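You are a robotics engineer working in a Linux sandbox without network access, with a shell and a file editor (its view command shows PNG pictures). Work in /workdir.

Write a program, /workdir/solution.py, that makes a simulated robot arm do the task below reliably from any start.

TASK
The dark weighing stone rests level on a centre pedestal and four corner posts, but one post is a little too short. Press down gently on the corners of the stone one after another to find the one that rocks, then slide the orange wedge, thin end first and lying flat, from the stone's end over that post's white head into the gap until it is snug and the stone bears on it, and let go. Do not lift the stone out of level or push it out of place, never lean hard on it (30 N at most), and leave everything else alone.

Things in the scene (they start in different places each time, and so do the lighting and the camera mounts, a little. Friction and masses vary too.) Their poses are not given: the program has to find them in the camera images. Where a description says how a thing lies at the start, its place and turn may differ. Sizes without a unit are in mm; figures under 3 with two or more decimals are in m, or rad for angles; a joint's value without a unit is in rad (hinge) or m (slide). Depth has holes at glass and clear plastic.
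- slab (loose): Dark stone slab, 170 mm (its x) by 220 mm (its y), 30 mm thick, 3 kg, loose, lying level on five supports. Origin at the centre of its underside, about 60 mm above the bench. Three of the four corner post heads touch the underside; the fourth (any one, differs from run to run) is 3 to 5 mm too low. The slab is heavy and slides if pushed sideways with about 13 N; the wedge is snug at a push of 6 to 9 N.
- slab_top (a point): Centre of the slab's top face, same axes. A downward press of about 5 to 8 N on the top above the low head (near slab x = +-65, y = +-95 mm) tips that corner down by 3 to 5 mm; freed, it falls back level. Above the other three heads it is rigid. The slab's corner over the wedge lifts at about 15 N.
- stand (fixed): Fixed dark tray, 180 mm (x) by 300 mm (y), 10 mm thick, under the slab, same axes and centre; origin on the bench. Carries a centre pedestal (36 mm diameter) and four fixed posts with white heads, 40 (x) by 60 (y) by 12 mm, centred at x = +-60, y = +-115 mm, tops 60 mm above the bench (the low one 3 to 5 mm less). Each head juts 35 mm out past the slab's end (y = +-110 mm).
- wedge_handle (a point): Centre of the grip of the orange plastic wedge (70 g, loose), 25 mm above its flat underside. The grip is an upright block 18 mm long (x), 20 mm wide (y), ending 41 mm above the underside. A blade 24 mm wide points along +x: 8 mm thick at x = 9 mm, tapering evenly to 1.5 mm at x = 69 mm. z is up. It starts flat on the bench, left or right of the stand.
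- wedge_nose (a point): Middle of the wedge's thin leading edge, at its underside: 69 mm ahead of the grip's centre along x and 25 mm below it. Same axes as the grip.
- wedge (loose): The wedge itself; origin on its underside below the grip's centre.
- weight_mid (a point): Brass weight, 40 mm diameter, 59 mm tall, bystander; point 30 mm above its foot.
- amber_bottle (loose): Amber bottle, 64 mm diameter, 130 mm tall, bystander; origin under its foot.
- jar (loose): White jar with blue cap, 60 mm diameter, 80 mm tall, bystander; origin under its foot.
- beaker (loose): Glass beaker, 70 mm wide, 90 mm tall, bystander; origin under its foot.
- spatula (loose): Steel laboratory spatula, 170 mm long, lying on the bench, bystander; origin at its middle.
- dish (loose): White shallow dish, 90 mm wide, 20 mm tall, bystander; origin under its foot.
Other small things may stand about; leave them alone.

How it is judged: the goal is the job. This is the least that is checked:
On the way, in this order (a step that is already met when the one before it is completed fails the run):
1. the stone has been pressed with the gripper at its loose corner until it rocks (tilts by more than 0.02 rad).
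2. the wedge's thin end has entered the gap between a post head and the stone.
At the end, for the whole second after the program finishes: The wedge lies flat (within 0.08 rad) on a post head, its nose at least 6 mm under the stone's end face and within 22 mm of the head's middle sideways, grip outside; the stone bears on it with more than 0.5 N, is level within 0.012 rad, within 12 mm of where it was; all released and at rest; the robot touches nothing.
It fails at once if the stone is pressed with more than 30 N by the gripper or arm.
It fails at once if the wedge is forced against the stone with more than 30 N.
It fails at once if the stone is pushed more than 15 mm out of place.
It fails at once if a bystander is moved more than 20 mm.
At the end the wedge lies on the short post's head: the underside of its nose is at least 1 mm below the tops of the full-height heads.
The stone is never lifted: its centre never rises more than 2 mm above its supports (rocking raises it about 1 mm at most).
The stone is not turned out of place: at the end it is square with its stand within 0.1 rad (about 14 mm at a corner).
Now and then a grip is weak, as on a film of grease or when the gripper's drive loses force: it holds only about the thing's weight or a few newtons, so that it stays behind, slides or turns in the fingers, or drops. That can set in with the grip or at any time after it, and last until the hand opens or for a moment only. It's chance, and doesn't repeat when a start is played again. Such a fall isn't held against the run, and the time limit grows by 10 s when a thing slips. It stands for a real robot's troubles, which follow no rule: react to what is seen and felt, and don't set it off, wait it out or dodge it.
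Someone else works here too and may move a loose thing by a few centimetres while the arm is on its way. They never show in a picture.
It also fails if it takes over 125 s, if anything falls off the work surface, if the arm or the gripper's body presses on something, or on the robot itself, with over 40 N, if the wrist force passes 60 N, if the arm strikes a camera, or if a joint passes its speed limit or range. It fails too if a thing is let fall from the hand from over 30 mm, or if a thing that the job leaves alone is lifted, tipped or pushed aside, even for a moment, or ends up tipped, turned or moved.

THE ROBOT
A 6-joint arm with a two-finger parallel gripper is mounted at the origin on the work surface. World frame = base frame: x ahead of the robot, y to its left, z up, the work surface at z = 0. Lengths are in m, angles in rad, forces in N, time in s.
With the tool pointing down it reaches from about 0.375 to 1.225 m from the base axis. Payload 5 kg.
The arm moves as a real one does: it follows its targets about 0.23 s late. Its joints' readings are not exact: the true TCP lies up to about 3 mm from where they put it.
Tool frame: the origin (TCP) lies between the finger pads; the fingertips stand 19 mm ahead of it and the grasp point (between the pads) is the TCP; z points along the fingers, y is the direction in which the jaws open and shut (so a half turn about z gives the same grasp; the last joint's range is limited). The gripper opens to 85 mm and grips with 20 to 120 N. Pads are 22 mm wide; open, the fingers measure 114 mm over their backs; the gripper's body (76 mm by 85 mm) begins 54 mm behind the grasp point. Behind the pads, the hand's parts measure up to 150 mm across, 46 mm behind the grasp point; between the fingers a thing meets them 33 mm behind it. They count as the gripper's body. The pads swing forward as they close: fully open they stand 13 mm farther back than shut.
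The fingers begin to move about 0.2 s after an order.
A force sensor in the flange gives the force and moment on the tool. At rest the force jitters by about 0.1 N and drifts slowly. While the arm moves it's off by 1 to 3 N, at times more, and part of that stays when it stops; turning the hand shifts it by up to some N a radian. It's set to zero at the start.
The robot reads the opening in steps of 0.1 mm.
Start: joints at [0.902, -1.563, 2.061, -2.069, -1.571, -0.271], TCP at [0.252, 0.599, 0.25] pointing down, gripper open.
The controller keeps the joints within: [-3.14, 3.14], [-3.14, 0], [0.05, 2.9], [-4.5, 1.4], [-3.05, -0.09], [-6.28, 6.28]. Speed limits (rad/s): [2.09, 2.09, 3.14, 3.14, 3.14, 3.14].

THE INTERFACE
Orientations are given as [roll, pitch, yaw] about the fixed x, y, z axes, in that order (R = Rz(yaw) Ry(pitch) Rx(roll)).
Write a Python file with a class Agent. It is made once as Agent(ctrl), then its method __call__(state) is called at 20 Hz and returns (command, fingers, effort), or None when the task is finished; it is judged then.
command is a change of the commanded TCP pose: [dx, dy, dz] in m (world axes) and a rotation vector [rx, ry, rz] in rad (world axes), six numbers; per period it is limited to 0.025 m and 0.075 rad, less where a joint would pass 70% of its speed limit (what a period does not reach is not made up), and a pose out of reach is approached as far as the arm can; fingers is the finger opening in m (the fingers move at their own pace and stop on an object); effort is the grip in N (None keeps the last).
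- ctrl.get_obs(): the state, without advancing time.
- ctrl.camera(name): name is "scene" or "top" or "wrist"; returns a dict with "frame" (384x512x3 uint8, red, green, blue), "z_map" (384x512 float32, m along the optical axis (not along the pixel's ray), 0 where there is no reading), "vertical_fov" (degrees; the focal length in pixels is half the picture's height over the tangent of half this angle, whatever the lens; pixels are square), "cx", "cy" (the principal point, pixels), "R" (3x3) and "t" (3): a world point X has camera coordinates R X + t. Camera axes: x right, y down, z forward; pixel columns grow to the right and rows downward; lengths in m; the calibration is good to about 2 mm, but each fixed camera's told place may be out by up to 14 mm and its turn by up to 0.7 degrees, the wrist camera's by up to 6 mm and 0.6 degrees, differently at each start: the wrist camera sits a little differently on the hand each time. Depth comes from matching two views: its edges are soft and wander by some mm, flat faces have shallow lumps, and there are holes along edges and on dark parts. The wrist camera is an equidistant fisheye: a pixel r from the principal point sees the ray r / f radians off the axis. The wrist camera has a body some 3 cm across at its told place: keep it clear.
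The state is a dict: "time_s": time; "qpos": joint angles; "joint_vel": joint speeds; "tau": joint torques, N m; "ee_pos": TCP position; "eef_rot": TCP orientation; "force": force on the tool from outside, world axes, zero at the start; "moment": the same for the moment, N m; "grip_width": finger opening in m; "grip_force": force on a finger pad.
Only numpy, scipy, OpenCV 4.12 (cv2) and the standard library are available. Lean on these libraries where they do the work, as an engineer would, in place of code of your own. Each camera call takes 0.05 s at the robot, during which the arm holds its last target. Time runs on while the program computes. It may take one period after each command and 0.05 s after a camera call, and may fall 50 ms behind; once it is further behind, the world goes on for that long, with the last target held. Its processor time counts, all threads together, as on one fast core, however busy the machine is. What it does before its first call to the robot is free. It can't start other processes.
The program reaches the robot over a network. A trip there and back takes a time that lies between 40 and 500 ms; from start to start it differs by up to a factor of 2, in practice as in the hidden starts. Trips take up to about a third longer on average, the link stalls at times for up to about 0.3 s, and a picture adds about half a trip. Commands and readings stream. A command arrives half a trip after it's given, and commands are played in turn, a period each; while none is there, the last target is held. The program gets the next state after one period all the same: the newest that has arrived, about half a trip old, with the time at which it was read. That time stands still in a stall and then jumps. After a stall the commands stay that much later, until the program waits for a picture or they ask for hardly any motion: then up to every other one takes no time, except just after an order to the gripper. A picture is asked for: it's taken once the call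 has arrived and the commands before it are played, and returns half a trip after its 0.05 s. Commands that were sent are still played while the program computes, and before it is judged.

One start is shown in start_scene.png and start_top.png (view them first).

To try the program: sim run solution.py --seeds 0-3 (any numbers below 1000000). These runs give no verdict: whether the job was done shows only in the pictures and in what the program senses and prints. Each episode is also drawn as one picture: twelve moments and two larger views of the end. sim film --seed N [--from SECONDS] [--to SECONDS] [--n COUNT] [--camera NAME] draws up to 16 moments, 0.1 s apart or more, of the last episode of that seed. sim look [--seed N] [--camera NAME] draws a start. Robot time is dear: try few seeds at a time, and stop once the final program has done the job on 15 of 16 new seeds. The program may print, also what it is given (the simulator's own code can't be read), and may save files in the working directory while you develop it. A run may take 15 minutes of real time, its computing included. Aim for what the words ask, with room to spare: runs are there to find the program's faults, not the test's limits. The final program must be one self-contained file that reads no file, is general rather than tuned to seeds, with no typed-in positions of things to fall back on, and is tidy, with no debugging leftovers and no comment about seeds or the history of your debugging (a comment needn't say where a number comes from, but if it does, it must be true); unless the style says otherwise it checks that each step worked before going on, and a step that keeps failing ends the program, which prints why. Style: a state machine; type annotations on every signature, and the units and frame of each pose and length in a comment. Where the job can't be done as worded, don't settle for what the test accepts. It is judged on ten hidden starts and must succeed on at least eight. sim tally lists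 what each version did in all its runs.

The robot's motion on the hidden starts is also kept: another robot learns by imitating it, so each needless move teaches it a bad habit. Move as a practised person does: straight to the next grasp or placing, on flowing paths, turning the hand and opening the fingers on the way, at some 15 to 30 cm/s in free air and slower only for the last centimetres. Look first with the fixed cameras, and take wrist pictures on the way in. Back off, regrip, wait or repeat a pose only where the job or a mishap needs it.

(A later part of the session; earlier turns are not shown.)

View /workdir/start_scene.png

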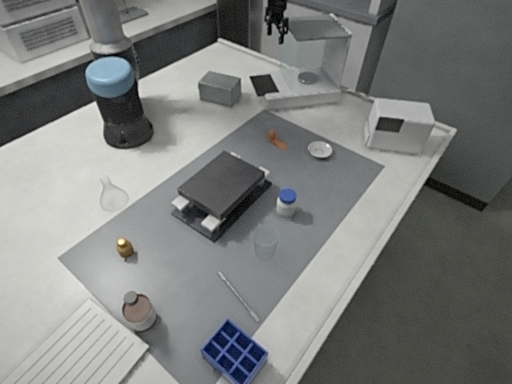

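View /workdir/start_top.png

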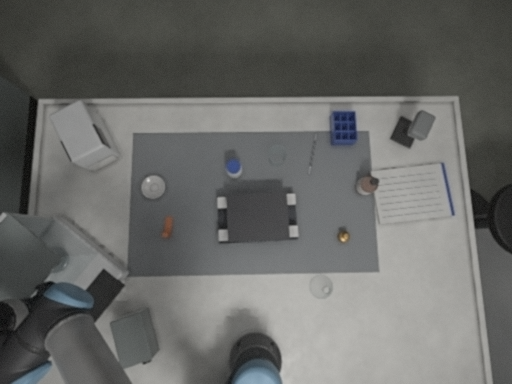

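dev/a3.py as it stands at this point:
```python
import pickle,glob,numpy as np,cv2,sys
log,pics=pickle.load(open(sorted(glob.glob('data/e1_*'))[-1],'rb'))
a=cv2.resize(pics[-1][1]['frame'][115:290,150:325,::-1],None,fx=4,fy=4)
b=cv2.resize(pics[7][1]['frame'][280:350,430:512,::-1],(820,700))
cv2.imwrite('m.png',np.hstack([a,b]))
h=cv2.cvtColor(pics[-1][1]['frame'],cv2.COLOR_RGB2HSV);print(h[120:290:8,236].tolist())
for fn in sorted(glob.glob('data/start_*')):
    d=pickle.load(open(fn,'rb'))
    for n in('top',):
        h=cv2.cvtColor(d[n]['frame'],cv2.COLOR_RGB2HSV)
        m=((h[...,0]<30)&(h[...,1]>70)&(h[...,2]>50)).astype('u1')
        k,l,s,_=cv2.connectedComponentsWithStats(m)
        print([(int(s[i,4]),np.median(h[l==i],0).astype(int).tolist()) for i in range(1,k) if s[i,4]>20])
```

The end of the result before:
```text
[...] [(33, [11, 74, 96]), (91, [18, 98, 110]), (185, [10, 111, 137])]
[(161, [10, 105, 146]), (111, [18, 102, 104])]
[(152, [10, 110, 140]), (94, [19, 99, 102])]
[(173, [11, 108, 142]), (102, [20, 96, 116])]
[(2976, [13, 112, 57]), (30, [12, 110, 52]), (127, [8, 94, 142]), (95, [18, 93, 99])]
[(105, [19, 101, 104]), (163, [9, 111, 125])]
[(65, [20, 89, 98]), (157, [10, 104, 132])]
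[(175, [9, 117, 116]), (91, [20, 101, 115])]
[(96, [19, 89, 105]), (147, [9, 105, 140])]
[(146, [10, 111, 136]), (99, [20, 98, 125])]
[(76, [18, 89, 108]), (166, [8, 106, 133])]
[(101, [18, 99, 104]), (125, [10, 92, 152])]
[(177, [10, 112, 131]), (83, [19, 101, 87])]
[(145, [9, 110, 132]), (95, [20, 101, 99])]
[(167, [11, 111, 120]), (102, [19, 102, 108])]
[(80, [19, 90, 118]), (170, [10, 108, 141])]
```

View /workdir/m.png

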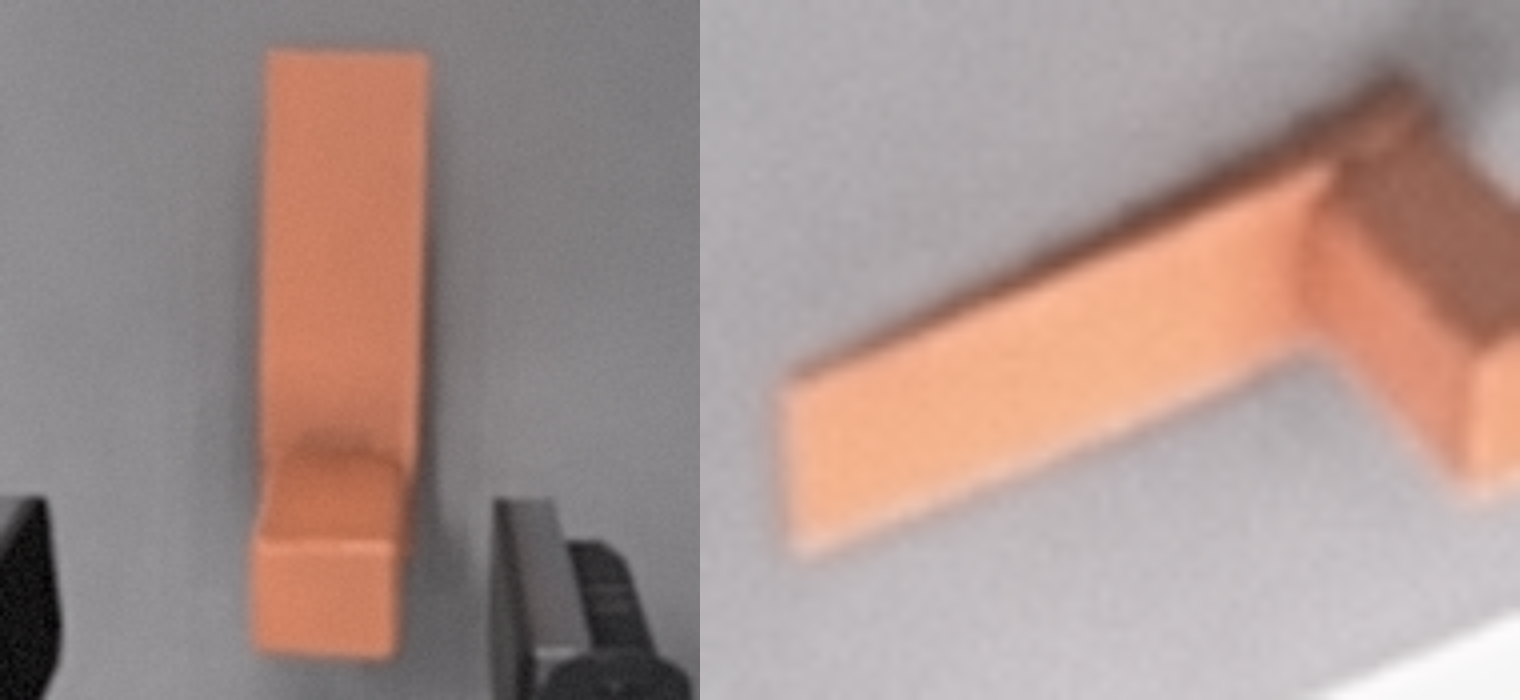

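```bash
cd /workdir; cat > solution.py <<'E'
"""Find the rocking corner of a weighing stone and shim it with a wedge.

Units are m, rad, N and s throughout. Frames:
  world  the robot's base: x ahead, y left, z up, the bench at z = 0.
  hand   at the TCP, z up along the hand, x towards the wrist camera, y across the jaws
         (the tool frame turned half a turn about x).
  stone  at the centre of the stone's top face, x across it, y along it, z up.
  post   on the low head's top where it passes under the stone's end face, x inwards, z up.
  wedge  on the wedge's underside below the grip's centre, x towards the nose, z up.
A "hand pose" is [x, y, z, yaw, pitch]: the TCP in the world (m) and the hand's turn
Rz(yaw) Ry(pitch) (rad). A positive pitch puts the x axis nose down.
"""
from __future__ import annotations

from collections import Counter, deque
from dataclasses import dataclass
from enum import Enum, auto
from typing import Any, Callable, Generator, Iterator

import cv2
import numpy as np
from scipy.optimize import least_squares
from scipy.spatial import ConvexHull
from scipy.spatial.transform import Rotation

Array = np.ndarray
PERIOD = 0.05  # s
UP = np.array([0.0, 0.0, 1.0])

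# The stone and its stand.
STONE_HALF = np.array([0.085, 0.110])  # m, stone frame
STONE_THICKNESS = 0.030  # m
STONE_TOP = 0.090  # m, world z
HEAD_X = 0.060  # m, stone frame: a head's middle line
GAP_RANGE = (0.003, 0.005)  # m, between the low head and the stone

# The wedge, all in m in the wedge frame.
NOSE = np.array([0.069, 0.0, 0.0])
NOSE_THICKNESS = 0.0015
BLADE_SLOPE = 0.0065 / 0.060  # m per m
GRASP = np.array([0.0, 0.0, 0.030])  # the TCP's place, with the fingertips clear of the blade
GRIP_WIDTH = 0.020
WEDGE_PARTS = (  # corners of its two convex parts, blade and grip
    np.array([(x, y, z) for y in (-0.012, 0.012) for x, z in (
        (-0.009, 0), (0.069, 0), (0.069, 0.0015), (0.009, 0.008), (-0.009, 0.008))]),
    np.array([(x, y, z) for x in (-0.009, 0.009) for y in (-0.010, 0.010) for z in (0, 0.041)]),
)
WEDGE_FACES = tuple(ConvexHull(part).equations for part in WEDGE_PARTS)

# The robot.
FINGERTIP = 0.019  # m, below the TCP in the hand frame
PAD_HALF_WIDTH = 0.011  # m, along the hand's x
OPENING = 0.046  # m, between the pads round the wedge's grip
GRIP_EFFORT = 60.0  # N
ARM_DH = (  # Denavit-Hartenberg d (m), a (m) and alpha (rad) from the base to the TCP
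    (0.1807, 0, np.pi / 2), (0, -0.6127, 0), (0, -0.57155, 0),
    (0.17415, 0, np.pi / 2), (0.11985, 0, -np.pi / 2), (0.270, 0, 0))
JOINT_STIFFNESS = np.array([15500, 14400, 6200, 1670, 2300, 2300])  # N m per rad

# Free motion.
SPEED = 0.28  # m/s
ACCELERATION = 0.7  # m/s^2
BRAKING = 0.4  # m/s^2
TURN_RADIUS = 0.21  # m of path that a radian of turning counts for
CLEARANCE = 0.025  # m, over whatever the hand passes
GLASS_HEIGHT = 0.12  # m, allowed for things that give no depth
BUMP_FORCE = 20.0  # N

# Pressing.
PRESS_POINT = np.array([0.067, 0.096])  # m, stone frame, mirrored to each corner
PRESS_FORCE = 14.5  # N, aimed at
FIRM_FORCE = 12.0  # N, more than a loose corner carries
TIPPING_FORCE = 7.5  # N, about what a loose corner carries
ROCK_TRAVEL = 0.0022  # m down at the press point, a tilt of about 0.03 rad

# Shimming.
ENTRY_TILT = 0.08  # rad nose down, so that the nose is what meets the head
SNUG_FORCE = 6.5  # N along the wedge
MIN_DEPTH = 0.008  # m of nose under the stone, post frame


class Failure(Exception):
    """The job cannot be finished; the message says why."""


class Dropped(Exception):
    """The wedge has left the fingers."""


class Bumped(Exception):
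    """The hand has met something in what should be free air."""


# ---------------------------------------------------------------- geometry

@dataclass(frozen=True)
class Frame:
    """A rigid pose in a parent frame: rotation (3x3) and origin (m)."""
    rot: Array
    pos: Array

    @staticmethod
    def of(pos: Array, yaw: float = 0.0, pitch: float = 0.0, roll: float = 0.0) -> Frame:
        return Frame(Rotation.from_euler("xyz", [roll, pitch, yaw]).as_matrix(), np.array(pos, float))

    def __matmul__(self, other: Frame) -> Frame:
        return Frame(self.rot @ other.rot, self.outer(other.pos))

    def inverse(self) -> Frame:
        return Frame(self.rot.T, -self.rot.T @ self.pos)

    def outer(self, points: Array) -> Array:
        """Points (m) of this frame in the parent frame."""
        return np.asarray(points) @ self.rot.T + self.pos

    def inner(self, points: Array) -> Array:
        """Points (m) of the parent frame in this frame."""
        return (np.asarray(points) - self.pos) @ self.rot

    @property
    def yaw(self) -> float:
        return float(np.arctan2(self.rot[1, 0], self.rot[0, 0]))

    @property
    def pitch(self) -> float:
        return float(np.arctan2(-self.rot[2, 0], np.hypot(*self.rot[:2, 0])))

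    @property
    def tilt(self) -> float:
        """Angle (rad) between this frame's z and the parent's."""
        return float(np.arccos(np.clip(self.rot[2, 2], -1, 1)))


def hand_frame(pose: Array) -> Frame:
    """The hand frame in the world for a hand pose."""
    return Frame.of(pose[:3], pose[3], pose[4])


def nearest_turn(yaw: float, near: float) -> float:
    """The yaw (rad, world) give or take whole turns: closest to `near` in the last joint's range."""
    options = [y for y in yaw + 2 * np.pi * np.arange(-2, 3) if abs(y) < 5.0]
    return min(options, key=lambda y: abs(y - near))


def compliance(joints: Array) -> Array:
    """How far the TCP yields to a force on it (3x3, m per N, world axes) at joint angles (rad)."""
    link = Frame.of(np.zeros(3), np.pi)
    links = []
    for angle, (d, a, alpha) in zip(joints, ARM_DH):
        links.append(link)
        link = link @ Frame.of([a * np.cos(angle), a * np.sin(angle), d], angle, 0.0, alpha)
    jacobian = np.array([np.cross(j.rot[:, 2], link.pos - j.pos) for j in links]).T
    return jacobian / JOINT_STIFFNESS @ jacobian.T


def arch(start: Array, goal: Array, height: float) -> Array:
    """Hand poses up to a TCP height (m, world), across and down, with rounded corners."""
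    height = max(height, start[2], goal[2])
    across = np.r_[goal[:2] - start[:2], 0.0]
    span = float(np.linalg.norm(across))
    leg = across * min(0.5, 0.07 / max(span, 1e-6))
    s = np.linspace(0, 1, 40)[:, None]
    halves = []
    for end, side in ((start[:3], leg), (goal[:3], -leg)):
        corner = np.r_[end[:2], height]
        foot = corner - UP * min(height - end[2], 0.06)
        bend = (1 - s) ** 2 * foot + 2 * s * (1 - s) * corner + s ** 2 * (corner + side)
        halves.append(np.vstack([np.linspace(end, foot, 20), bend]))
    points = np.vstack([halves[0], np.linspace(halves[0][-1], halves[1][-1], 80), halves[1][::-1]])
    if span > 0.01:
        done = np.linalg.norm(points[:, :2] - start[:2], axis=1) / span
    else:
        done = np.linspace(0, 1, len(points))
    done = done * done * (3 - 2 * done)
    return np.c_[points, start[3:] + done[:, None] * (goal[3:] - start[3:])]


def paced(path: Array, speed: float) -> Array:
    """A path of hand poses resampled to one per period, within a speed (m/s) and the accelerations."""
    scale = np.array([1, 1, 1, TURN_RADIUS, TURN_RADIUS])
    along = np.r_[0, np.cumsum(np.linalg.norm(np.diff(path, axis=0) * scale, axis=1))]
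    if along[-1] < 1e-5:
        return path[-1:]
    grid, step = np.linspace(0, along[-1], max(12, int(along[-1] / 0.002)), retstep=True)
    poses = np.array([np.interp(grid, along, column) for column in path.T]).T
    bend = np.linalg.norm(np.gradient(np.gradient(poses * scale, step, axis=0), step, axis=0), axis=1)
    limit = np.minimum(speed ** 2, 1.5 * ACCELERATION / np.maximum(bend, 1e-3))  # squared speeds
    limit[[0, -1]] = 0
    apart = grid[:, None] - grid[None, :]
    speeds = np.sqrt((limit + 2 * np.where(apart > 0, ACCELERATION, -BRAKING) * apart).min(axis=1))
    times = np.r_[0, np.cumsum(2 * step / (speeds[1:] + speeds[:-1]))]
    ticks = np.linspace(0, times[-1], int(np.ceil(times[-1] / PERIOD)) + 1)[1:]
    return np.array([np.interp(ticks, times, column) for column in poses.T]).T


# ---------------------------------------------------------------- vision

def disc(size: int) -> Array:
    """A round structuring element, `size` pixels across."""
    return cv2.getStructuringElement(cv2.MORPH_ELLIPSE, (size, size))


def blobs(mask: Array, min_area: int) -> Iterator[Array]:
    """The connected parts of a mask with at least `min_area` pixels, largest first."""
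    _, labels, stats, _ = cv2.connectedComponentsWithStats(mask.astype(np.uint8))
    for label in 1 + np.argsort(-stats[1:, cv2.CC_STAT_AREA]):
        if stats[label, cv2.CC_STAT_AREA] >= min_area:
            yield labels == label


def outline(mask: Array) -> Array:
    """A mask's outermost pixels, leaving out those at the picture's border."""
    contours, _ = cv2.findContours(mask.astype(np.uint8), cv2.RETR_EXTERNAL, cv2.CHAIN_APPROX_NONE)
    edge = cv2.drawContours(np.zeros(mask.shape, np.uint8), contours, -1, 1) > 0
    edge[:3] = edge[-3:] = edge[:, :3] = edge[:, -3:] = False
    return edge


def thinned(rows: Array, count: int) -> Array:
    """At most `count` rows, evenly picked."""
    return rows[np.linspace(0, len(rows) - 1, min(count, len(rows))).astype(int)]


def fit_plane(points: Array) -> Frame:
    """A frame on the dominant, nearly level plane of the points (m, world), z along its normal."""
    points = thinned(points, 3000)
    design = np.c_[points[:, :2], np.ones(len(points))]
    inliers = np.ones(len(points), bool)
    for _ in range(5):
        slope = np.linalg.lstsq(design[inliers], points[inliers, 2], rcond=None)[0]
        error = np.abs(design @ slope - points[:, 2])
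        inliers = error <= 3 * np.median(error)
    return Frame.of(points[inliers].mean(axis=0), 0.0, -np.arctan(slope[0]), np.arctan(slope[1]))


class View:
    """One picture with its points in the world frame (m)."""

    def __init__(self, shot: dict[str, Any], fisheye: bool) -> None:
        self.colour = shot["frame"]
        self.depth = shot["z_map"]  # m along the optical axis
        self.valid = self.depth > 0
        self.focal = self.depth.shape[0] / 2 / np.tan(np.radians(shot["vertical_fov"]) / 2)  # pixels
        rows, columns = np.indices(self.depth.shape, dtype=np.float32)
        x, y = (columns - shot["cx"]) / self.focal, (rows - shot["cy"]) / self.focal
        if fisheye:
            angle = np.maximum(np.hypot(x, y), 1e-6)
            stretch = np.tan(angle) / angle
            x, y = x * stretch, y * stretch
        self.rays = np.stack([x, y, np.ones_like(x)], axis=-1)  # camera frame, z = 1
        self.place(Frame(shot["R"], shot["t"]).inverse())

    def place(self, camera: Frame) -> None:
        """Take the picture as seen from this camera pose in the world."""
        self.camera = camera
        self.points = camera.outer((self.rays * self.depth[..., None]).reshape(-1, 3)).reshape(self.rays.shape)

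    def on_level(self, mask: Array, height: float) -> Array:
        """Where the masked pixels' rays cross a world height (m)."""
        rays = self.rays[mask] @ self.camera.rot.T
        return self.camera.pos + rays * (height - self.camera.pos[2]) / rays[:, 2:]

    def work_area(self) -> Array:
        """Pixels that look at the bench ahead of the arm, away from its base and starting place."""
        x, y, _ = np.moveaxis(self.on_level(np.ones_like(self.valid), 0.0), -1, 0)
        return ((x > 0.2) & (x < 0.95) & (np.abs(y) < 0.52)).reshape(self.valid.shape)

    def level_on_bench(self) -> None:
        """Take out a fixed camera's tilt and height errors by putting the bench at z = 0."""
        bench = fit_plane(self.points[self.valid & self.work_area() & (np.abs(self.points[..., 2]) < 0.04)])
        height = bench.inner(self.camera.pos)[2]
        self.place(Frame(bench.rot.T @ self.camera.rot, np.r_[self.camera.pos[:2], height]))


def find_obstacles(view: View) -> Array:
    """Points (m, world) of everything that stands on the bench, glass included."""
    x, y, z = np.moveaxis(view.points, -1, 0)
    solid = view.valid & view.work_area() & (z > 0.03) & (z < 0.22) & (x > 0.2) & (np.abs(y) < 0.48)
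    holes = cv2.morphologyEx((~view.valid).astype(np.uint8), cv2.MORPH_OPEN, disc(7)) > 0
    glass = view.on_level(holes & view.work_area(), GLASS_HEIGHT / 2) + UP * GLASS_HEIGHT / 2
    return np.vstack([view.points[cv2.erode(solid.astype(np.uint8), disc(3)) > 0], glass])


def stone_top(view: View, height: float, tolerance: float) -> Array:
    """Mask of the largest broad face within a tolerance (m) of a world height (m)."""
    mask = view.valid & (np.abs(view.points[..., 2] - height) < tolerance) & view.work_area()
    mask = cv2.morphologyEx(mask.astype(np.uint8), cv2.MORPH_CLOSE, disc(3))
    top = next(blobs(cv2.morphologyEx(mask, cv2.MORPH_OPEN, disc(11)), 1000), None)
    if top is None:
        raise Failure("the stone is not in the picture")
    return top & view.valid


def find_stone(view: View) -> Frame:
    """The stone frame in the world, roughly, from a fixed camera."""
    points = view.points[stone_top(view, STONE_TOP, 0.008)]
    centre, sides, degrees = cv2.minAreaRect(points[:, :2].astype(np.float32))
    if np.abs(np.sort(sides) - 2 * STONE_HALF).max() > 0.06:
        raise Failure("nothing on the bench has the stone's size")
    yaw = np.radians(degrees) + (np.pi / 2 if sides[0] > sides[1] else 0.0)
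    return Frame.of([*centre, STONE_TOP], (yaw + np.pi / 2) % np.pi - np.pi / 2)


def fit_stone(view: View, guess: Frame) -> tuple[Frame, Frame]:
    """From a wrist picture, the stone frame (taken as level) and its top's plane, in the world."""
    plane = fit_plane(view.points[stone_top(view, guess.pos[2], 0.012)])
    above = plane.inner(view.points)[..., 2]
    top = stone_top(view, plane.pos[2], 0.005)
    filled = cv2.morphologyEx(top.astype(np.uint8), cv2.MORPH_CLOSE, disc(7))
    hidden = cv2.dilate((view.valid & (above > 0.008)).astype(np.uint8), disc(15)) > 0
    edge = thinned(view.points[outline(filled) & top & ~hidden], 500)
    if len(edge) < 50:
        raise Failure("the stone's edges are not in the picture")

    def misfit(p: Array) -> Array:
        local = Frame.of([p[0], p[1], 0.0], p[2]).inner(edge)[:, :2]
        return (np.abs(local) - STONE_HALF).max(axis=1)

    best = np.r_[guess.pos[:2], guess.yaw]
    for loss, scale in (("soft_l1", 0.003), ("cauchy", 0.0015)):
        best = least_squares(misfit, best, loss=loss, f_scale=scale, x_scale=[1, 1, 10], max_nfev=20).x
    if np.median(np.abs(misfit(best))) > 0.004:
        raise Failure("the stone's outline does not fit the picture")
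    return Frame.of([best[0], best[1], plane.pos[2]], best[2]), plane


def head_gap(view: View, stone: Frame, plane: Frame, corner: Array) -> float:
    """The gap (m) over the head at a corner (signs of stone x and y), kept to the possible range."""
    local = stone.inner(view.points)[..., :2] * corner
    gap = -plane.inner(view.points)[..., 2] - STONE_THICKNESS
    head = (view.valid & (np.abs(local[..., 0] - HEAD_X) < 0.015) & (np.abs(gap - 0.003) < 0.006)
            & (np.abs(local[..., 1] - STONE_HALF[1] - 0.017) < 0.011))
    return float(np.clip(np.median(gap[head]), *GAP_RANGE) if head.sum() > 30 else np.mean(GAP_RANGE))


def pad_offset(view: View, hand: Frame) -> Array:
    """How far (m, hand frame) the shut pads appear from where they really are."""
    points = hand.inner(view.points[view.valid])
    near = points[(np.abs(points[:, 0] - PAD_HALF_WIDTH) < 0.012) & (np.abs(points[:, 1]) < 0.03)
                  & (np.abs(points[:, 2] - 0.002) < 0.008)]
    if len(near) < 100:
        raise Failure("the fingertips are not in the wrist picture")
    face = np.percentile(near[:, 0], 75)
    across = np.percentile(near[near[:, 0] > face - 0.0015, 1], [5, 95]).mean()
    return np.array([face - PAD_HALF_WIDTH, across, 0.0])


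def wedge_mask(view: View) -> Array | None:
    """Mask of the largest orange thing on the bench that is no bigger than the wedge."""
    hue, saturation, value = np.moveaxis(cv2.cvtColor(view.colour, cv2.COLOR_RGB2HSV), -1, 0)
    orange = ((hue < 15) | (hue > 177)) & (saturation > 62) & (value > 55)
    for mask in blobs(orange, 25):
        points = view.points[mask & view.valid]
        if len(points) < 0.5 * mask.sum() or np.percentile(saturation[mask], 75) < 90:
            continue
        x, y, z = np.median(points, axis=0)
        area = mask.sum() * (np.median(view.depth[mask]) / view.focal) ** 2  # m^2
        if 0.15 < x < 0.95 and abs(y) < 0.6 and -0.02 < z < 0.25 and 0.0004 < area < 0.005:
            return mask
    return None


def rough_wedge(view: View, mask: Array) -> Frame:
    """The wedge frame in the world if it lies flat: along the blob, with the grip at its high end."""
    points = view.points[mask & view.valid]
    centre = points.mean(axis=0)
    axis = np.linalg.svd(points[:, :2] - centre[:2], full_matrices=False)[2][0]
    along = (points[:, :2] - centre[:2]) @ axis
    if along @ (points[:, 2] - centre[2]) > 0:
        axis, along = -axis, -along
    middle = centre[:2] + axis * np.percentile(along, [3, 97]).mean()
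    floor = np.percentile(points[:, 2], 15) - 0.003
    return Frame.of([*(middle - axis * 0.030), floor], np.arctan2(axis[1], axis[0]))


def fit_wedge(view: View, mask: Array, guesses: list[Frame]) -> Frame | None:
    """The wedge frame in the world that matches the blob's depth and outline, or None."""
    inside = (cv2.erode(mask.astype(np.uint8), disc(5)) > 0) & view.valid
    if inside.sum() < 40:
        return None
    surface = thinned(view.points[inside], 250)
    distance = float(np.median(view.depth[inside]))  # m
    dark = cv2.dilate((view.colour.max(axis=-1) < 55).astype(np.uint8), disc(7)) > 0
    rim = thinned(view.rays[outline(mask) & ~dark][:, :2], 150)

    def misfit(p: Array, guess: Frame) -> Array:
        wedge = guess @ Frame(Rotation.from_rotvec(p[3:]).as_matrix(), p[:3])
        local = wedge.inner(surface)
        off_surface = np.min([(local @ f[:, :3].T + f[:, 3]).max(axis=1) for f in WEDGE_FACES], axis=0)
        off_rim = []
        for part in WEDGE_PARTS:
            corners = view.camera.inner(wedge.outer(part))
            sides = ConvexHull(corners[:, :2] / corners[:, 2:]).equations
            off_rim.append((rim @ sides[:, :2].T + sides[:, 2]).max(axis=1))
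        return np.r_[off_surface, np.min(off_rim, axis=0) * distance]

    fits = []
    for guess in guesses:
        best = np.zeros(6)
        for loss, scale in (("soft_l1", 0.002), ("cauchy", 0.0007)):
            best = least_squares(misfit, best, args=(guess,), loss=loss, f_scale=scale,
                                 x_scale=[1, 1, 1, 30, 30, 30], xtol=1e-3, ftol=1e-3, max_nfev=15).x
        error = float(np.minimum(np.abs(misfit(best, guess)), 0.003).mean())  # m
        fits.append((error, guess @ Frame(Rotation.from_rotvec(best[3:]).as_matrix(), best[:3])))
        if error < 0.0007:
            break
    error, wedge = min(fits, key=lambda fit: fit[0])
    return wedge if error < 0.0012 else None


def wedge_guesses(rough: Frame) -> list[Frame]:
    """Starting poses (world) for the fit: flat as found, then the other ways the wedge can lie."""
    middle = np.array([0.022, 0.0, 0.012])  # m, wedge frame
    turns = [(0.0, 0.0, 0.0), (np.pi, 0.0, 0.0)]
    turns += [(yaw, 0.0, roll) for yaw in (0.0, np.pi) for roll in (-np.pi / 2, np.pi / 2)]
    turns += [(yaw, pitch, roll) for yaw in (0.0, np.pi)
              for pitch, roll in ((0.55, np.pi), (-np.pi / 2, 0.0), (0.8, 0.0))]
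    return [rough @ Frame.of(middle, *turn) @ Frame.of(-middle) for turn in turns]


# ---------------------------------------------------------------- the state machine

class State(Enum):
    SURVEY = auto()      # find things with the fixed cameras
    VIEW_STONE = auto()  # measure the stone with the wrist camera
    PRESS = auto()       # try the next corner
    VIEW_WEDGE = auto()  # hover over the wedge and measure it
    GRASP = auto()
    CARRY = auto()       # bring the wedge before the low head
    ALIGN = auto()       # measure the held wedge against the stone and the head
    LAND = auto()        # put its nose on the head
    PUSH = auto()        # slide it in until snug
    RELEASE = auto()
    VERIFY = auto()
    RESEAT = auto()      # the wedge slipped or stuck: see how, and free it for a new grip
    SEARCH = auto()      # the wedge is not where it was expected
    DONE = auto()


Motion = Generator[None, None, Any]  # yields once per period
Step = Generator[None, None, State]  # a state's work, returning the next state
MAX_VISITS = {State.VIEW_WEDGE: 10, State.PRESS: 8}
DEFAULT_VISITS = 5


class Agent:
    """Runs the states one after another and streams the commanded hand pose."""

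    def __init__(self, ctrl: Any) -> None:
        self.ctrl = ctrl
        self.obs: dict[str, Any] = {}
        self.forces: deque[Array] = deque(maxlen=16)  # N, world axes: the latest readings
        self.pose = np.zeros(5)  # commanded hand pose
        self.opening = 0.0  # m, commanded
        self.holding = False
        self.told_mount = Frame.of(np.zeros(3))  # wrist camera in the hand frame, as told
        self.mount = self.told_mount  # the same, calibrated
        self.obstacles = np.empty((0, 3))  # m, world
        self.stone = Frame.of(np.zeros(3))  # world
        self.touched = False  # whether the stone's height is known by touch
        self.corners: deque[Array] = deque()  # signs of stone x and y; the first is the one at hand
        self.gap = float(np.mean(GAP_RANGE))  # m, over the low head
        self.wedge = Frame.of(np.zeros(3))  # world, where last seen
        self.held = Frame.of(-GRASP)  # the wedge in the hand frame
        self.free_force = np.zeros(3)  # N, world axes: the reading with the wedge touching nothing
        self.machine = self.run()

    def __call__(self, state: dict[str, Any]) -> tuple[Array, float, float] | None:
        if not self.obs:
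            self.pose = np.r_[state["ee_pos"], state["eef_rot"][2], 0.0]
            self.opening = state["grip_width"]
        self.obs = state
        self.forces.append(np.array(state["force"]))
        before = hand_frame(self.pose)
        try:
            next(self.machine)
        except StopIteration:
            return None
        after = hand_frame(self.pose)
        turn = Rotation.from_matrix(after.rot @ before.rot.T).as_rotvec()
        return np.r_[after.pos - before.pos, turn], self.opening, GRIP_EFFORT

    def run(self) -> Motion:
        state = State.SURVEY
        visits: Counter[State] = Counter()
        try:
            while state is not State.DONE:
                visits[state] += 1
                if visits[state] > MAX_VISITS.get(state, DEFAULT_VISITS):
                    raise Failure(f"{state.name} keeps failing")
                step: Callable[[], Step] = getattr(self, state.name.lower())
                try:
                    state = yield from step()
                except Dropped:
                    self.report("the wedge left the fingers")
                    self.wedge = Frame.of(np.r_[self.obs["ee_pos"][:2], 0.0], self.pose[3])
                    self.holding = False
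                    state = State.SEARCH
                except Bumped:
                    self.report(f"bumped into something during {state.name}")
                    back = np.r_[self.obs["ee_pos"] + UP * 0.03, self.pose[3:]]
                    yield from self.follow(np.linspace(self.pose, back, 5), guarded=False)
                    yield from self.settle()
                    if state is State.GRASP:
                        state = State.VIEW_WEDGE
                    elif self.holding:
                        state = State.CARRY
        except Failure as failure:
            self.report(f"giving up: {failure}")

    def report(self, text: str) -> None:
        print(f"{self.obs['time_s']:5.1f} s  {text}")

    # ------------------------------------------------------------ sensing

    def force(self) -> Array:
        """The force on the tool (N, world axes), lightly smoothed."""
        return np.mean(list(self.forces)[-2:], axis=0)

    def earlier_force(self) -> Array:
        """The force on the tool (N, world axes) about half a second ago."""
        return np.median(list(self.forces)[:11], axis=0)

    def fixed_view(self, name: str) -> View:
        view = View(self.ctrl.camera(name), fisheye=False)
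        view.level_on_bench()
        return view

    def wrist_view(self) -> tuple[View, Frame]:
        """A wrist picture, and the hand frame in the world at the moment it was taken."""
        view = View(self.ctrl.camera("wrist"), fisheye=True)
        hand = view.camera @ self.told_mount.inverse()
        view.place(hand @ self.mount)
        return view, hand

    def see_wedge(self, view: View, expected: list[Frame]) -> Frame | None:
        """The wedge frame in the world from a wrist picture, trying the expected poses first."""
        mask = wedge_mask(view)
        if mask is None:
            return None
        return fit_wedge(view, mask, expected + wedge_guesses(rough_wedge(view, mask)))

    def post(self) -> Frame:
        """The post frame in the world."""
        corner = self.corners[0]
        origin = [corner[0] * HEAD_X, corner[1] * STONE_HALF[1], -STONE_THICKNESS - self.gap]
        return self.stone @ Frame.of(origin, -corner[1] * np.pi / 2)

    def in_gap(self, wedge: Frame) -> bool:
        """Whether a wedge (world) is far enough under the stone to stay there by itself."""
        depth, side, height = self.post().inner(wedge.outer(NOSE))
        return bool(0.004 < depth < 0.05 and abs(side) < 0.02 and abs(height) < 0.008 and wedge.tilt < 0.25)

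    # ------------------------------------------------------------ moving

    def tick(self, pose: Array | None = None) -> Motion:
        """Command a hand pose (or keep the last) for one period, watching the grip."""
        if pose is not None:
            self.pose = np.array(pose)
        yield
        if self.holding and self.obs["grip_width"] < 0.6 * GRIP_WIDTH:
            raise Dropped

    def follow(self, poses: Array, guarded: bool = True) -> Motion:
        """Command hand poses, one per period; if guarded, a sudden force is a bump."""
        for pose in poses:
            yield from self.tick(pose)
            if guarded and np.linalg.norm(self.force() - self.earlier_force()) > BUMP_FORCE:
                raise Bumped

    def move(self, goal: Array, speed: float = SPEED) -> Motion:
        """Straight to a hand pose at up to a speed (m/s)."""
        yield from self.follow(paced(np.array([self.pose, goal]), speed))

    def travel(self, goal: Array) -> Motion:
        """To a hand pose, over whatever stands on the way."""
        line = goal[:2] - self.pose[:2]
        offsets = self.obstacles[:, :2] - self.pose[:2]
        along = np.clip(offsets @ line / max(line @ line, 1e-9), 0, 1)
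        apart = np.linalg.norm(offsets - along[:, None] * line, axis=1)
        radius, hang = (0.09, GRASP[2]) if self.holding else (0.06, FINGERTIP)  # m, about and below the TCP
        height = CLEARANCE + max(self.obstacles[apart < radius, 2].max(initial=0.0) + hang,
                                 self.obstacles[apart < 0.11, 2].max(initial=0.0) - 0.04)
        yield from self.follow(paced(arch(self.pose, goal, height), SPEED))

    def settle(self, tolerance: float = 0.0005) -> Motion:
        """Wait until the TCP reads within a tolerance (m) of its command."""
        for _ in range(40):
            if np.linalg.norm(self.obs["ee_pos"] - self.pose[:3]) < tolerance:
                return
            yield from self.tick()
        if np.linalg.norm(self.obs["ee_pos"] - self.pose[:3]) > 0.003:
            raise Failure("the arm does not reach its target")

    def let_go(self) -> Motion:
        self.holding = False
        self.opening = OPENING
        for _ in range(60):
            yield from self.tick()
            if self.obs["grip_width"] > GRIP_WIDTH + 0.006:
                return
        raise Failure("the fingers do not open")

    def over_wedge(self, wedge: Frame, height: float) -> Array:
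        """The upright hand pose at a height (m) above the grasp of a wedge (world)."""
        return np.r_[wedge.outer(GRASP) + UP * height, nearest_turn(wedge.yaw, self.pose[3]), 0.0]

    def nose_at(self, nose: Array, yaw: float, tilt: float) -> Array:
        """The hand pose that gives the held wedge a nose place (m, world), yaw and tilt (rad)."""
        pose = np.r_[np.zeros(3), nearest_turn(yaw, self.pose[3]), tilt - self.held.pitch]
        pose[:3] = nose - (hand_frame(pose) @ self.held).outer(NOSE)
        return pose

    def nose_on_post(self, depth: float, height: float, tilt: float) -> Array:
        """The hand pose for the held wedge's nose at x and z (m, post frame) and a tilt (rad)."""
        post = self.post()
        return self.nose_at(post.outer([depth, 0.0, height]), post.yaw, tilt)

    def feel_down(self, force: float, floor: float, limit: float) -> Motion:
        """Lower the hand one period's worth towards a steady vertical force (N).

        The command leads the newest reading only by what the arm yields under that force, and in the
        direction in which it yields. So however late the readings are, meeting something rigid gives
        that force and no sideways push. `floor` is the lowest TCP height (m, world), `limit` the
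        top speed (m/s).
        """
        yielding = compliance(self.obs["qpos"])[:, 2]
        lowest = max(self.obs["ee_pos"][2] - yielding[2] * force, floor)
        drop = np.clip(self.pose[2] - lowest, 0.0, limit * PERIOD)
        yield from self.tick(self.pose - np.r_[yielding / yielding[2] * drop, 0.0, 0.0])

    # ------------------------------------------------------------ states

    def survey(self) -> Step:
        view = self.fixed_view("top")
        self.stone = find_stone(view)
        self.obstacles = find_obstacles(view)
        mask = wedge_mask(view)
        if mask is None:
            view = self.fixed_view("scene")
            mask = wedge_mask(view)
        if mask is None:
            raise Failure("the wedge is in neither fixed camera's picture")
        rough = rough_wedge(view, mask)
        self.wedge = Frame.of(np.r_[rough.pos[:2], 0.0], rough.yaw)
        shot = self.ctrl.camera("wrist")
        tool = Frame.of(self.obs["ee_pos"], *self.obs["eef_rot"][::-1])
        hand = tool @ Frame.of(np.zeros(3), roll=np.pi)
        self.told_mount = self.mount = hand.inverse() @ Frame(shot["R"], shot["t"]).inverse()
        side = np.sign(self.stone.inner(self.wedge.pos)[1])  # the round ends on the wedge's side
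        self.corners = deque(np.array(c) for c in ((-1, -side), (1, -side), (1, side), (-1, side)))
        self.opening = 0.0
        yield from self.tick()
        return State.VIEW_STONE

    def view_stone(self) -> Step:
        """One picture of the whole stone, which also calibrates the wrist camera's mount."""
        yield from self.move(np.r_[self.stone.outer([-0.04, 0.0, 0.17]), self.stone.yaw, 0.0])
        view, hand = self.wrist_view()
        plane = fit_plane(view.points[stone_top(view, STONE_TOP, 0.015)])
        view.place(Frame(plane.rot.T @ view.camera.rot, view.camera.pos))
        height = STONE_TOP - np.median(view.points[stone_top(view, STONE_TOP, 0.015)][:, 2])
        view.place(Frame.of(UP * height) @ view.camera)
        view.place(Frame.of(-hand.rot @ pad_offset(view, hand)) @ view.camera)
        self.mount = hand.inverse() @ view.camera
        stone, _ = fit_stone(view, self.stone)
        shift = np.r_[(stone.pos - self.stone.pos)[:2], 0.0]  # the top camera's error
        self.stone, self.wedge = stone, Frame.of(shift) @ self.wedge
        self.obstacles = self.obstacles + shift
        return State.PRESS

    def press(self) -> Step:
        """Press a corner with the shut fingers until it proves firm or has rocked."""
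        corner = self.corners[0]
        doubt = 0.0008 if self.touched else 0.004  # m, in the stone's height
        spot = self.stone.outer(np.r_[corner * PRESS_POINT, FINGERTIP])
        goal = np.r_[spot + UP * doubt, self.stone.yaw, 0.0]
        yield from self.follow(paced(arch(self.pose, goal, spot[2] + 0.018), SPEED))

        for _ in range(240):
            yield from self.feel_down(PRESS_FORCE, spot[2] - doubt - 0.003, 0.003)
            free = self.earlier_force()
            if self.force()[2] - free[2] > 2.0 and self.obs["ee_pos"][2] < goal[2] + 0.001:
                break
        else:
            raise Failure("the fingers do not meet the stone")
        contact = np.array(self.obs["ee_pos"])  # m, world
        if not self.touched:
            error = Frame.of(UP * (contact[2] - spot[2]))
            self.stone, self.mount, self.touched = error @ self.stone, error @ self.mount, True

        for count in range(120):
            load, give = self.force()[2] - free[2], contact[2] - self.obs["ee_pos"][2]
            if load > FIRM_FORCE:
                self.report(f"corner {corner} is firm: {load:.1f} N moves it {give * 1e3:.1f} mm")
                self.corners.rotate(-1)
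                return State.PRESS
            if give > 0.0004:
                break
            yield from self.feel_down(PRESS_FORCE + min(count * PERIOD, 4.0), contact[2] - 0.003, 0.003)
        else:
            raise Failure("a corner neither gives way nor takes the load")

        # The top face swings outwards as the corner goes down.
        swing = self.stone.rot @ np.r_[corner * [0.35, 0.2], -1.0]
        lean = compliance(self.obs["qpos"])[:, 2] * TIPPING_FORCE
        yield from self.move(np.r_[contact + swing * ROCK_TRAVEL - lean, self.pose[3:]], 0.003)
        for count in range(80):
            load, give = self.force()[2] - free[2], contact[2] - self.obs["ee_pos"][2]
            if give > 0.9 * ROCK_TRAVEL or load > FIRM_FORCE:
                break
            yield from self.tick(self.pose - np.r_[UP * 0.0004 * PERIOD * (count > 16), 0.0, 0.0])
        if give < 0.7 * ROCK_TRAVEL:
            self.report(f"corner {corner} gives only {give * 1e3:.1f} mm under {load:.1f} N")
            self.corners.rotate(-1)
            return State.PRESS
        self.report(f"corner {corner} rocks: {load:.1f} N moves it {give * 1e3:.1f} mm")
        return State.VIEW_WEDGE

    def view_wedge(self) -> Step:
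        goal = self.over_wedge(self.wedge, 0.06)
        if np.linalg.norm(goal[:2] - self.pose[:2]) < 0.05 and self.opening > 0:
            yield from self.move(goal)
        else:
            yield from self.travel(goal, OPENING)
        view, _ = self.wrist_view()
        wedge = self.see_wedge(view, [])
        if wedge is None:
            self.report("the wedge is not below the hand")
            return State.SEARCH
        self.wedge = wedge
        if wedge.tilt > 0.3:
            raise Failure("the wedge has fallen over")
        change = self.over_wedge(wedge, 0.06) - self.pose
        if np.linalg.norm(change[:2]) > 0.06 or abs(change[3]) > 1.2:
            return State.VIEW_WEDGE
        return State.GRASP

    def grasp(self) -> Step:
        goal = self.over_wedge(self.wedge, 0.0)
        above = goal + np.r_[UP * 0.035, 0.0, 0.0]  # the fingertips are still over the grip here
        s = np.linspace(0, 1, 30)[:, None]
        bend = (1 - s) ** 2 * self.pose + 2 * s * (1 - s) * np.r_[goal[:2], self.pose[2], goal[3:]] + s ** 2 * above
        yield from self.follow(paced(np.vstack([bend, goal]), 0.15))
        self.opening = 0.0
        for _ in range(60):
            yield from self.tick()
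            if self.obs["grip_width"] < GRIP_WIDTH + 0.0015 and self.obs["grip_force"] > 0.5 * GRIP_EFFORT:
                break
            if self.obs["grip_width"] < 0.6 * GRIP_WIDTH:
                break
        if abs(self.obs["grip_width"] - GRIP_WIDTH) > 0.003:
            self.report(f"missed the grip: the fingers stand at {self.obs['grip_width'] * 1e3:.1f} mm")
            yield from self.let_go()
            return State.VIEW_WEDGE
        self.holding = True
        self.held = Frame.of(-GRASP)
        return State.ALIGN if self.in_gap(self.wedge) else State.CARRY

    def carry(self) -> Step:
        yield from self.travel(self.nose_on_post(-0.028, 0.026, ENTRY_TILT))
        return State.ALIGN

    def align(self) -> Step:
        view, hand = self.wrist_view()
        wedge = self.see_wedge(view, [hand @ self.held])
        if wedge is None:
            return State.RESEAT
        self.wedge, self.held = wedge, hand.inverse() @ wedge
        self.stone, plane = fit_stone(view, self.stone)
        if self.in_gap(wedge):
            return State.PUSH
        self.gap = head_gap(view, self.stone, plane, self.corners[0])
        slid = float(np.linalg.norm(self.held.outer(GRASP)))  # m
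        self.report(f"gap {self.gap * 1e3:.1f} mm; the wedge sits {slid * 1e3:.1f} mm "
                    f"and {self.held.pitch:.3f} rad off in the fingers")
        return State.RESEAT if slid > 0.010 or self.held.tilt > 0.15 else State.LAND

    def land(self) -> Step:
        goal = self.nose_on_post(-0.005, 0.0012, ENTRY_TILT)
        yield from self.move(goal, 0.08)
        yield from self.settle(0.001)
        for _ in range(100):
            yield from self.feel_down(6.0, goal[2] - 0.003, 0.001)
            self.free_force = self.earlier_force()
            if self.force()[2] - self.free_force[2] > 1.0:
                break
        else:
            self.report("the nose does not meet the head")
            return State.RESEAT
        # Touch tells the nose's height better than the picture did.
        error = self.obs["ee_pos"][2] - self.nose_on_post(0.0, 0.0, ENTRY_TILT)[2]
        self.held = Frame.of(-UP * error) @ self.held
        return State.PUSH

    def push(self) -> Step:
        """Slide in along the head, levelling the wedge on the way, until it takes the snug force."""
        post = self.post()
        start = hand_frame(self.pose) @ self.held
        first = depth = float(post.inner(start.outer(NOSE))[0])  # m, post frame
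        snug = (self.gap - NOSE_THICKNESS) / BLADE_SLOPE  # m, the depth at which it should bind
        level = max(first + 0.006, snug - 0.010)  # m, the depth by which it lies flat
        height, speed = 0.0, 0.0  # m, post frame; m/s
        for _ in range(500):
            load = post.rot.T @ (self.force() - self.free_force)  # N, post axes
            reached = float(post.inner((Frame.of(self.obs["ee_pos"], *self.pose[3:]) @ self.held).outer(NOSE))[0])
            if -load[0] > SNUG_FORCE or depth > max(snug, first) + 0.012:
                break
            if -load[0] > 2.5:
                wanted = 0.0012
            else:
                wanted = 0.012 if depth < snug - 0.006 else 0.003
            speed = min(wanted, speed + 0.04 * PERIOD)
            if depth - reached < 0.001 + speed:  # hold back while the readings are stalled
                depth += speed * PERIOD
            height += np.clip(load[2] - 0.3, -5, 5) * 0.00004 * PERIOD
            tilt = np.interp(depth, [first, level], [start.pitch, 0.0])
            yield from self.tick(self.nose_on_post(depth, height, tilt))
        self.report(f"pushed with {-load[0]:.1f} N, {reached * 1e3:.1f} mm in (expected {snug * 1e3:.1f} mm)")
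        if -load[0] < SNUG_FORCE or reached < MIN_DEPTH:
            return State.RESEAT
        self.wedge = hand_frame(self.pose) @ self.held
        return State.RELEASE

    def release(self) -> Step:
        yield from self.let_go()
        yield from self.move(self.over_wedge(self.wedge, 0.06))
        return State.VERIFY

    def verify(self) -> Step:
        view, _ = self.wrist_view()
        wedge = self.see_wedge(view, [self.wedge])
        if wedge is None:
            return State.SEARCH
        self.wedge = wedge
        _, plane = fit_stone(view, self.stone)
        depth, side, _ = self.post().inner(wedge.outer(NOSE))
        self.report(f"nose {depth * 1e3:.1f} mm in, {side * 1e3:.1f} mm off the middle, "
                    f"wedge tilted {wedge.tilt:.3f} rad, stone {plane.tilt:.3f} rad")
        if not self.in_gap(wedge) or depth < MIN_DEPTH or wedge.tilt > 0.06:
            return State.VIEW_WEDGE
        self.report("done")
        return State.DONE

    def reseat(self) -> Step:
        raise Failure("reseat")
        yield

    def search(self) -> Step:
        raise Failure("search")
        yield
E
python3 - <<'E'
s=open('/workdir/solution.py').read()
s=s.replace('''    def travel(self, goal: Array) -> Motion:
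        """To a hand pose, over whatever stands on the way."""''','''    def travel(self, goal: Array, opening: float | None = None) -> Motion:
        """To a hand pose over whatever stands on the way, setting an opening (m) once under way."""''')
s=s.replace('''        yield from self.follow(paced(arch(self.pose, goal, height), SPEED))
''','''        poses = paced(arch(self.pose, goal, height), SPEED)
        yield from self.follow(poses[:5])
        if opening is not None:
            self.opening = opening
        yield from self.follow(poses[5:])
''')
open('/workdir/solution.py','w').write(s)
E
cat > dev/off.py <<'E'
import pickle,glob,time,sys
sys.path.insert(0,'.')
from solution import *
np.set_printoptions(precision=4,suppress=True,linewidth=150)
for fn in sorted(glob.glob('data/start_*')):
    d=pickle.load(open(fn,'rb'));t=time.process_time()
    v=View(d['top'],False);v.level_on_bench();s=find_stone(v);o=find_obstacles(v);m=wedge_mask(v);w=rough_wedge(v,m);t=time.process_time()-t
    v2=View(d['scene'],False);v2.level_on_bench();m2=wedge_mask(v2);w2=rough_wedge(v2,m2) if m2 is not None else w
    P=v.points[m&v.valid];a=w.inner(P)
    print(s.pos[:2],round(s.yaw,2),w.pos,round(w.yaw,2),w2.pos,round(w2.yaw,2),'bump %.1f'%(1e3*(a[a[:,0]<.01,2].mean()-a[a[:,0]>.04,2].mean())),len(o),o[:,2].max().round(3),round(t,2))
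log,pics=pickle.load(open(sorted(glob.glob('data/e1_*'))[-1],'rb'))
for tag,c,st,p in pics[2:4]:
    v=View(c,True);t=time.process_time();s,pl=fit_stone(v,Frame.of([.61,0.02,.09],-.18));print(tag,s.pos,s.yaw,pl.tilt,time.process_time()-t)
    print([np.median((-pl.inner(v.points)[...,2]-.03)[v.valid&(np.abs(s.inner(v.points)[...,:2]-np.array(k)*[.06,.132])<[.012,.008]).all(-1)]) for k in((-1,1),(1,1),(1,-1),(-1,-1))])
for tag,c,st,p in pics[2:]:
    v=View(c,True);t=time.process_time();m=wedge_mask(v)
    if m is None:print(tag,None);continue
    w=fit_wedge(v,m,wedge_guesses(rough_wedge(v,m)));print(tag,w and (w.pos,w.yaw,w.pitch,w.tilt),time.process_time()-t)
print(compliance(log[200][2]['qpos'])*1e3)
E
OMP_NUM_THREADS=1 python3 dev/off.py
```

```text
[0.6096 0.0078] -0.18 [ 0.3783 -0.3201 -0.0036] 1.81 [ 0.3897 -0.3318  0.001 ] 1.81 bump 21.9 3719 0.132 0.07
[ 0.4321 -0.1275] -0.19 [ 0.3697  0.2572 -0.0024] 0.24 [ 0.3601  0.254  -0.001 ] 0.16 bump 17.5 4126 0.132 0.05
[0.4375 0.0672] -0.04 [ 0.5774  0.3159 -0.004 ] 2.79 [ 0.5705  0.318  -0.0032] 2.44 bump 19.7 4928 0.133 0.04
[ 0.573  -0.0639] -0.16 [0.524  0.2726 0.0011] -2.54 [0.524  0.2726 0.0011] -2.54 bump 19.5 4998 0.133 0.04
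[0.4533 0.0894] -0.45 [ 0.5379 -0.2037 -0.0039] 0.24 [ 0.5271 -0.2126 -0.0019] 0.28 bump 23.5 4787 0.131 0.05
[0.4689 0.1033] 0.12 [ 0.5042 -0.2102 -0.0022] 2.24 [ 0.5023 -0.2267 -0.0009] 2.23 bump 17.6 4730 0.13 0.04
[0.4554 0.1543] 0.48 [ 0.4659 -0.3748 -0.0022] 2.46 [ 0.4581 -0.3723 -0.0036] 2.52 bump 15.9 4219 0.131 0.04
[ 0.4333 -0.0821] -0.02 [ 0.5273  0.3744 -0.0025] 2.51 [ 0.5425  0.3722 -0.0024] 2.36 bump 19.5 4513 0.13 0.04
[ 0.5486 -0.0561] -0.32 [ 0.424  -0.2705 -0.0033] 2.93 [ 0.4076 -0.2795 -0.0007] 2.85 bump 18.0 4259 0.132 0.04
[0.5397 0.0882] 0.13 [ 0.4991  0.3011 -0.0043] 1.26 [ 0.5081  0.3033 -0.0026] 1.48 bump 18.9 4694 0.134 0.04
[ 0.6344 -0.0421] 0.01 [ 0.4187 -0.3918 -0.0051] 1.21 [ 0.4317 -0.3952 -0.0012] 1.28 bump 16.6 4368 0.13 0.05
[0.612  0.0326] -0.11 [ 0.4751 -0.4142 -0.0026] 2.13 [ 0.4712 -0.4161  0.0005] 2.14 bump 22.4 4226 0.136 0.04
[ 0.5519 -0.0256] -0.28 [ 0.6176 -0.3427 -0.0022] 2.45 [ 0.6186 -0.3449 -0.0015] 2.46 bump 19.5 4786 0.13 0.05
[0.4589 0.067 ] -0.1 [ 0.5996 -0.3178 -0.002 ] -2.12 [ 0.5996 -0.3081 -0.001 ] -2.14 bump 15.6 4736 0.132 0.04
[ 0.4701 -0.0036] 0.22 [ 0.5142 -0.3749 -0.0048] -1.99 [ 0.5179 -0.361  -0.0028] -2.1 bump 21.2 5143 0.134 0.04
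[0.5288 0.0542] 0.1 [ 0.4425 -0.2449 -0.0016] 0.21 [ 0.4361 -0.2544 -0.0016] 0.17 bump 18.8 4997 0.134 0.05
slab_moving [0.616  0.0089 0.0915] -0.13719440408500425 0.004950072156705824 0.03241107600000004
[np.float64(0.00028691122180600145), np.float64(0.003363270171617111), np.float64(0.00015023598862897933), np.float64(0.0002627711796352669)]
slab [0.6162 0.0091 0.0915] -0.1369833325878117 0.0047280083321637675 0.03173596600000006
[np.float64(0.0001537817752070604), np.float64(0.003426723590665034), np.float64(0.000324227168992686), np.float64(0.0001264691509772313)]
slab_moving (array([ 0.384 , -0.3223, -0.0005]), 1.7952544709007219, 0.001540327473969558, 0.019942720346142095) 0.3255702840000001
slab (array([ 0.3832, -0.3226, -0.0004]), 1.7768219084850625, -0.0015933885263241627, 0.023490127478551743) 0.32434350499999987
corner0 None
corner1 None
corner2 None
corner3 (array([ 0.3837, -0.3227,  0.0011]), 1.7910447787974169, 0.009777061200819183, 0.029917657099084175) 0.0283173200000002
wedge20 (array([ 0.3804, -0.3304,  0.0013]), 1.7896130767308316, 0.008333478007322986, 0.016018736429665018) 0.025974740000000107
wedge12 (array([ 0.3799, -0.3299,  0.0014]), 1.781195127755489, 0.003100772933063752, 0.01322900786446933) 0.02327905099999983
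wedge8 (array([ 0.3801, -0.3299,  0.0013]), 1.7803385101624825, 0.005662732983836762, 0.010065920570004631) 0.024090471999999696
[[ 0.1181 -0.0133  0.0783]
 [-0.0133  0.0531 -0.0084]
 [ 0.0783 -0.0084  0.073 ]]
```

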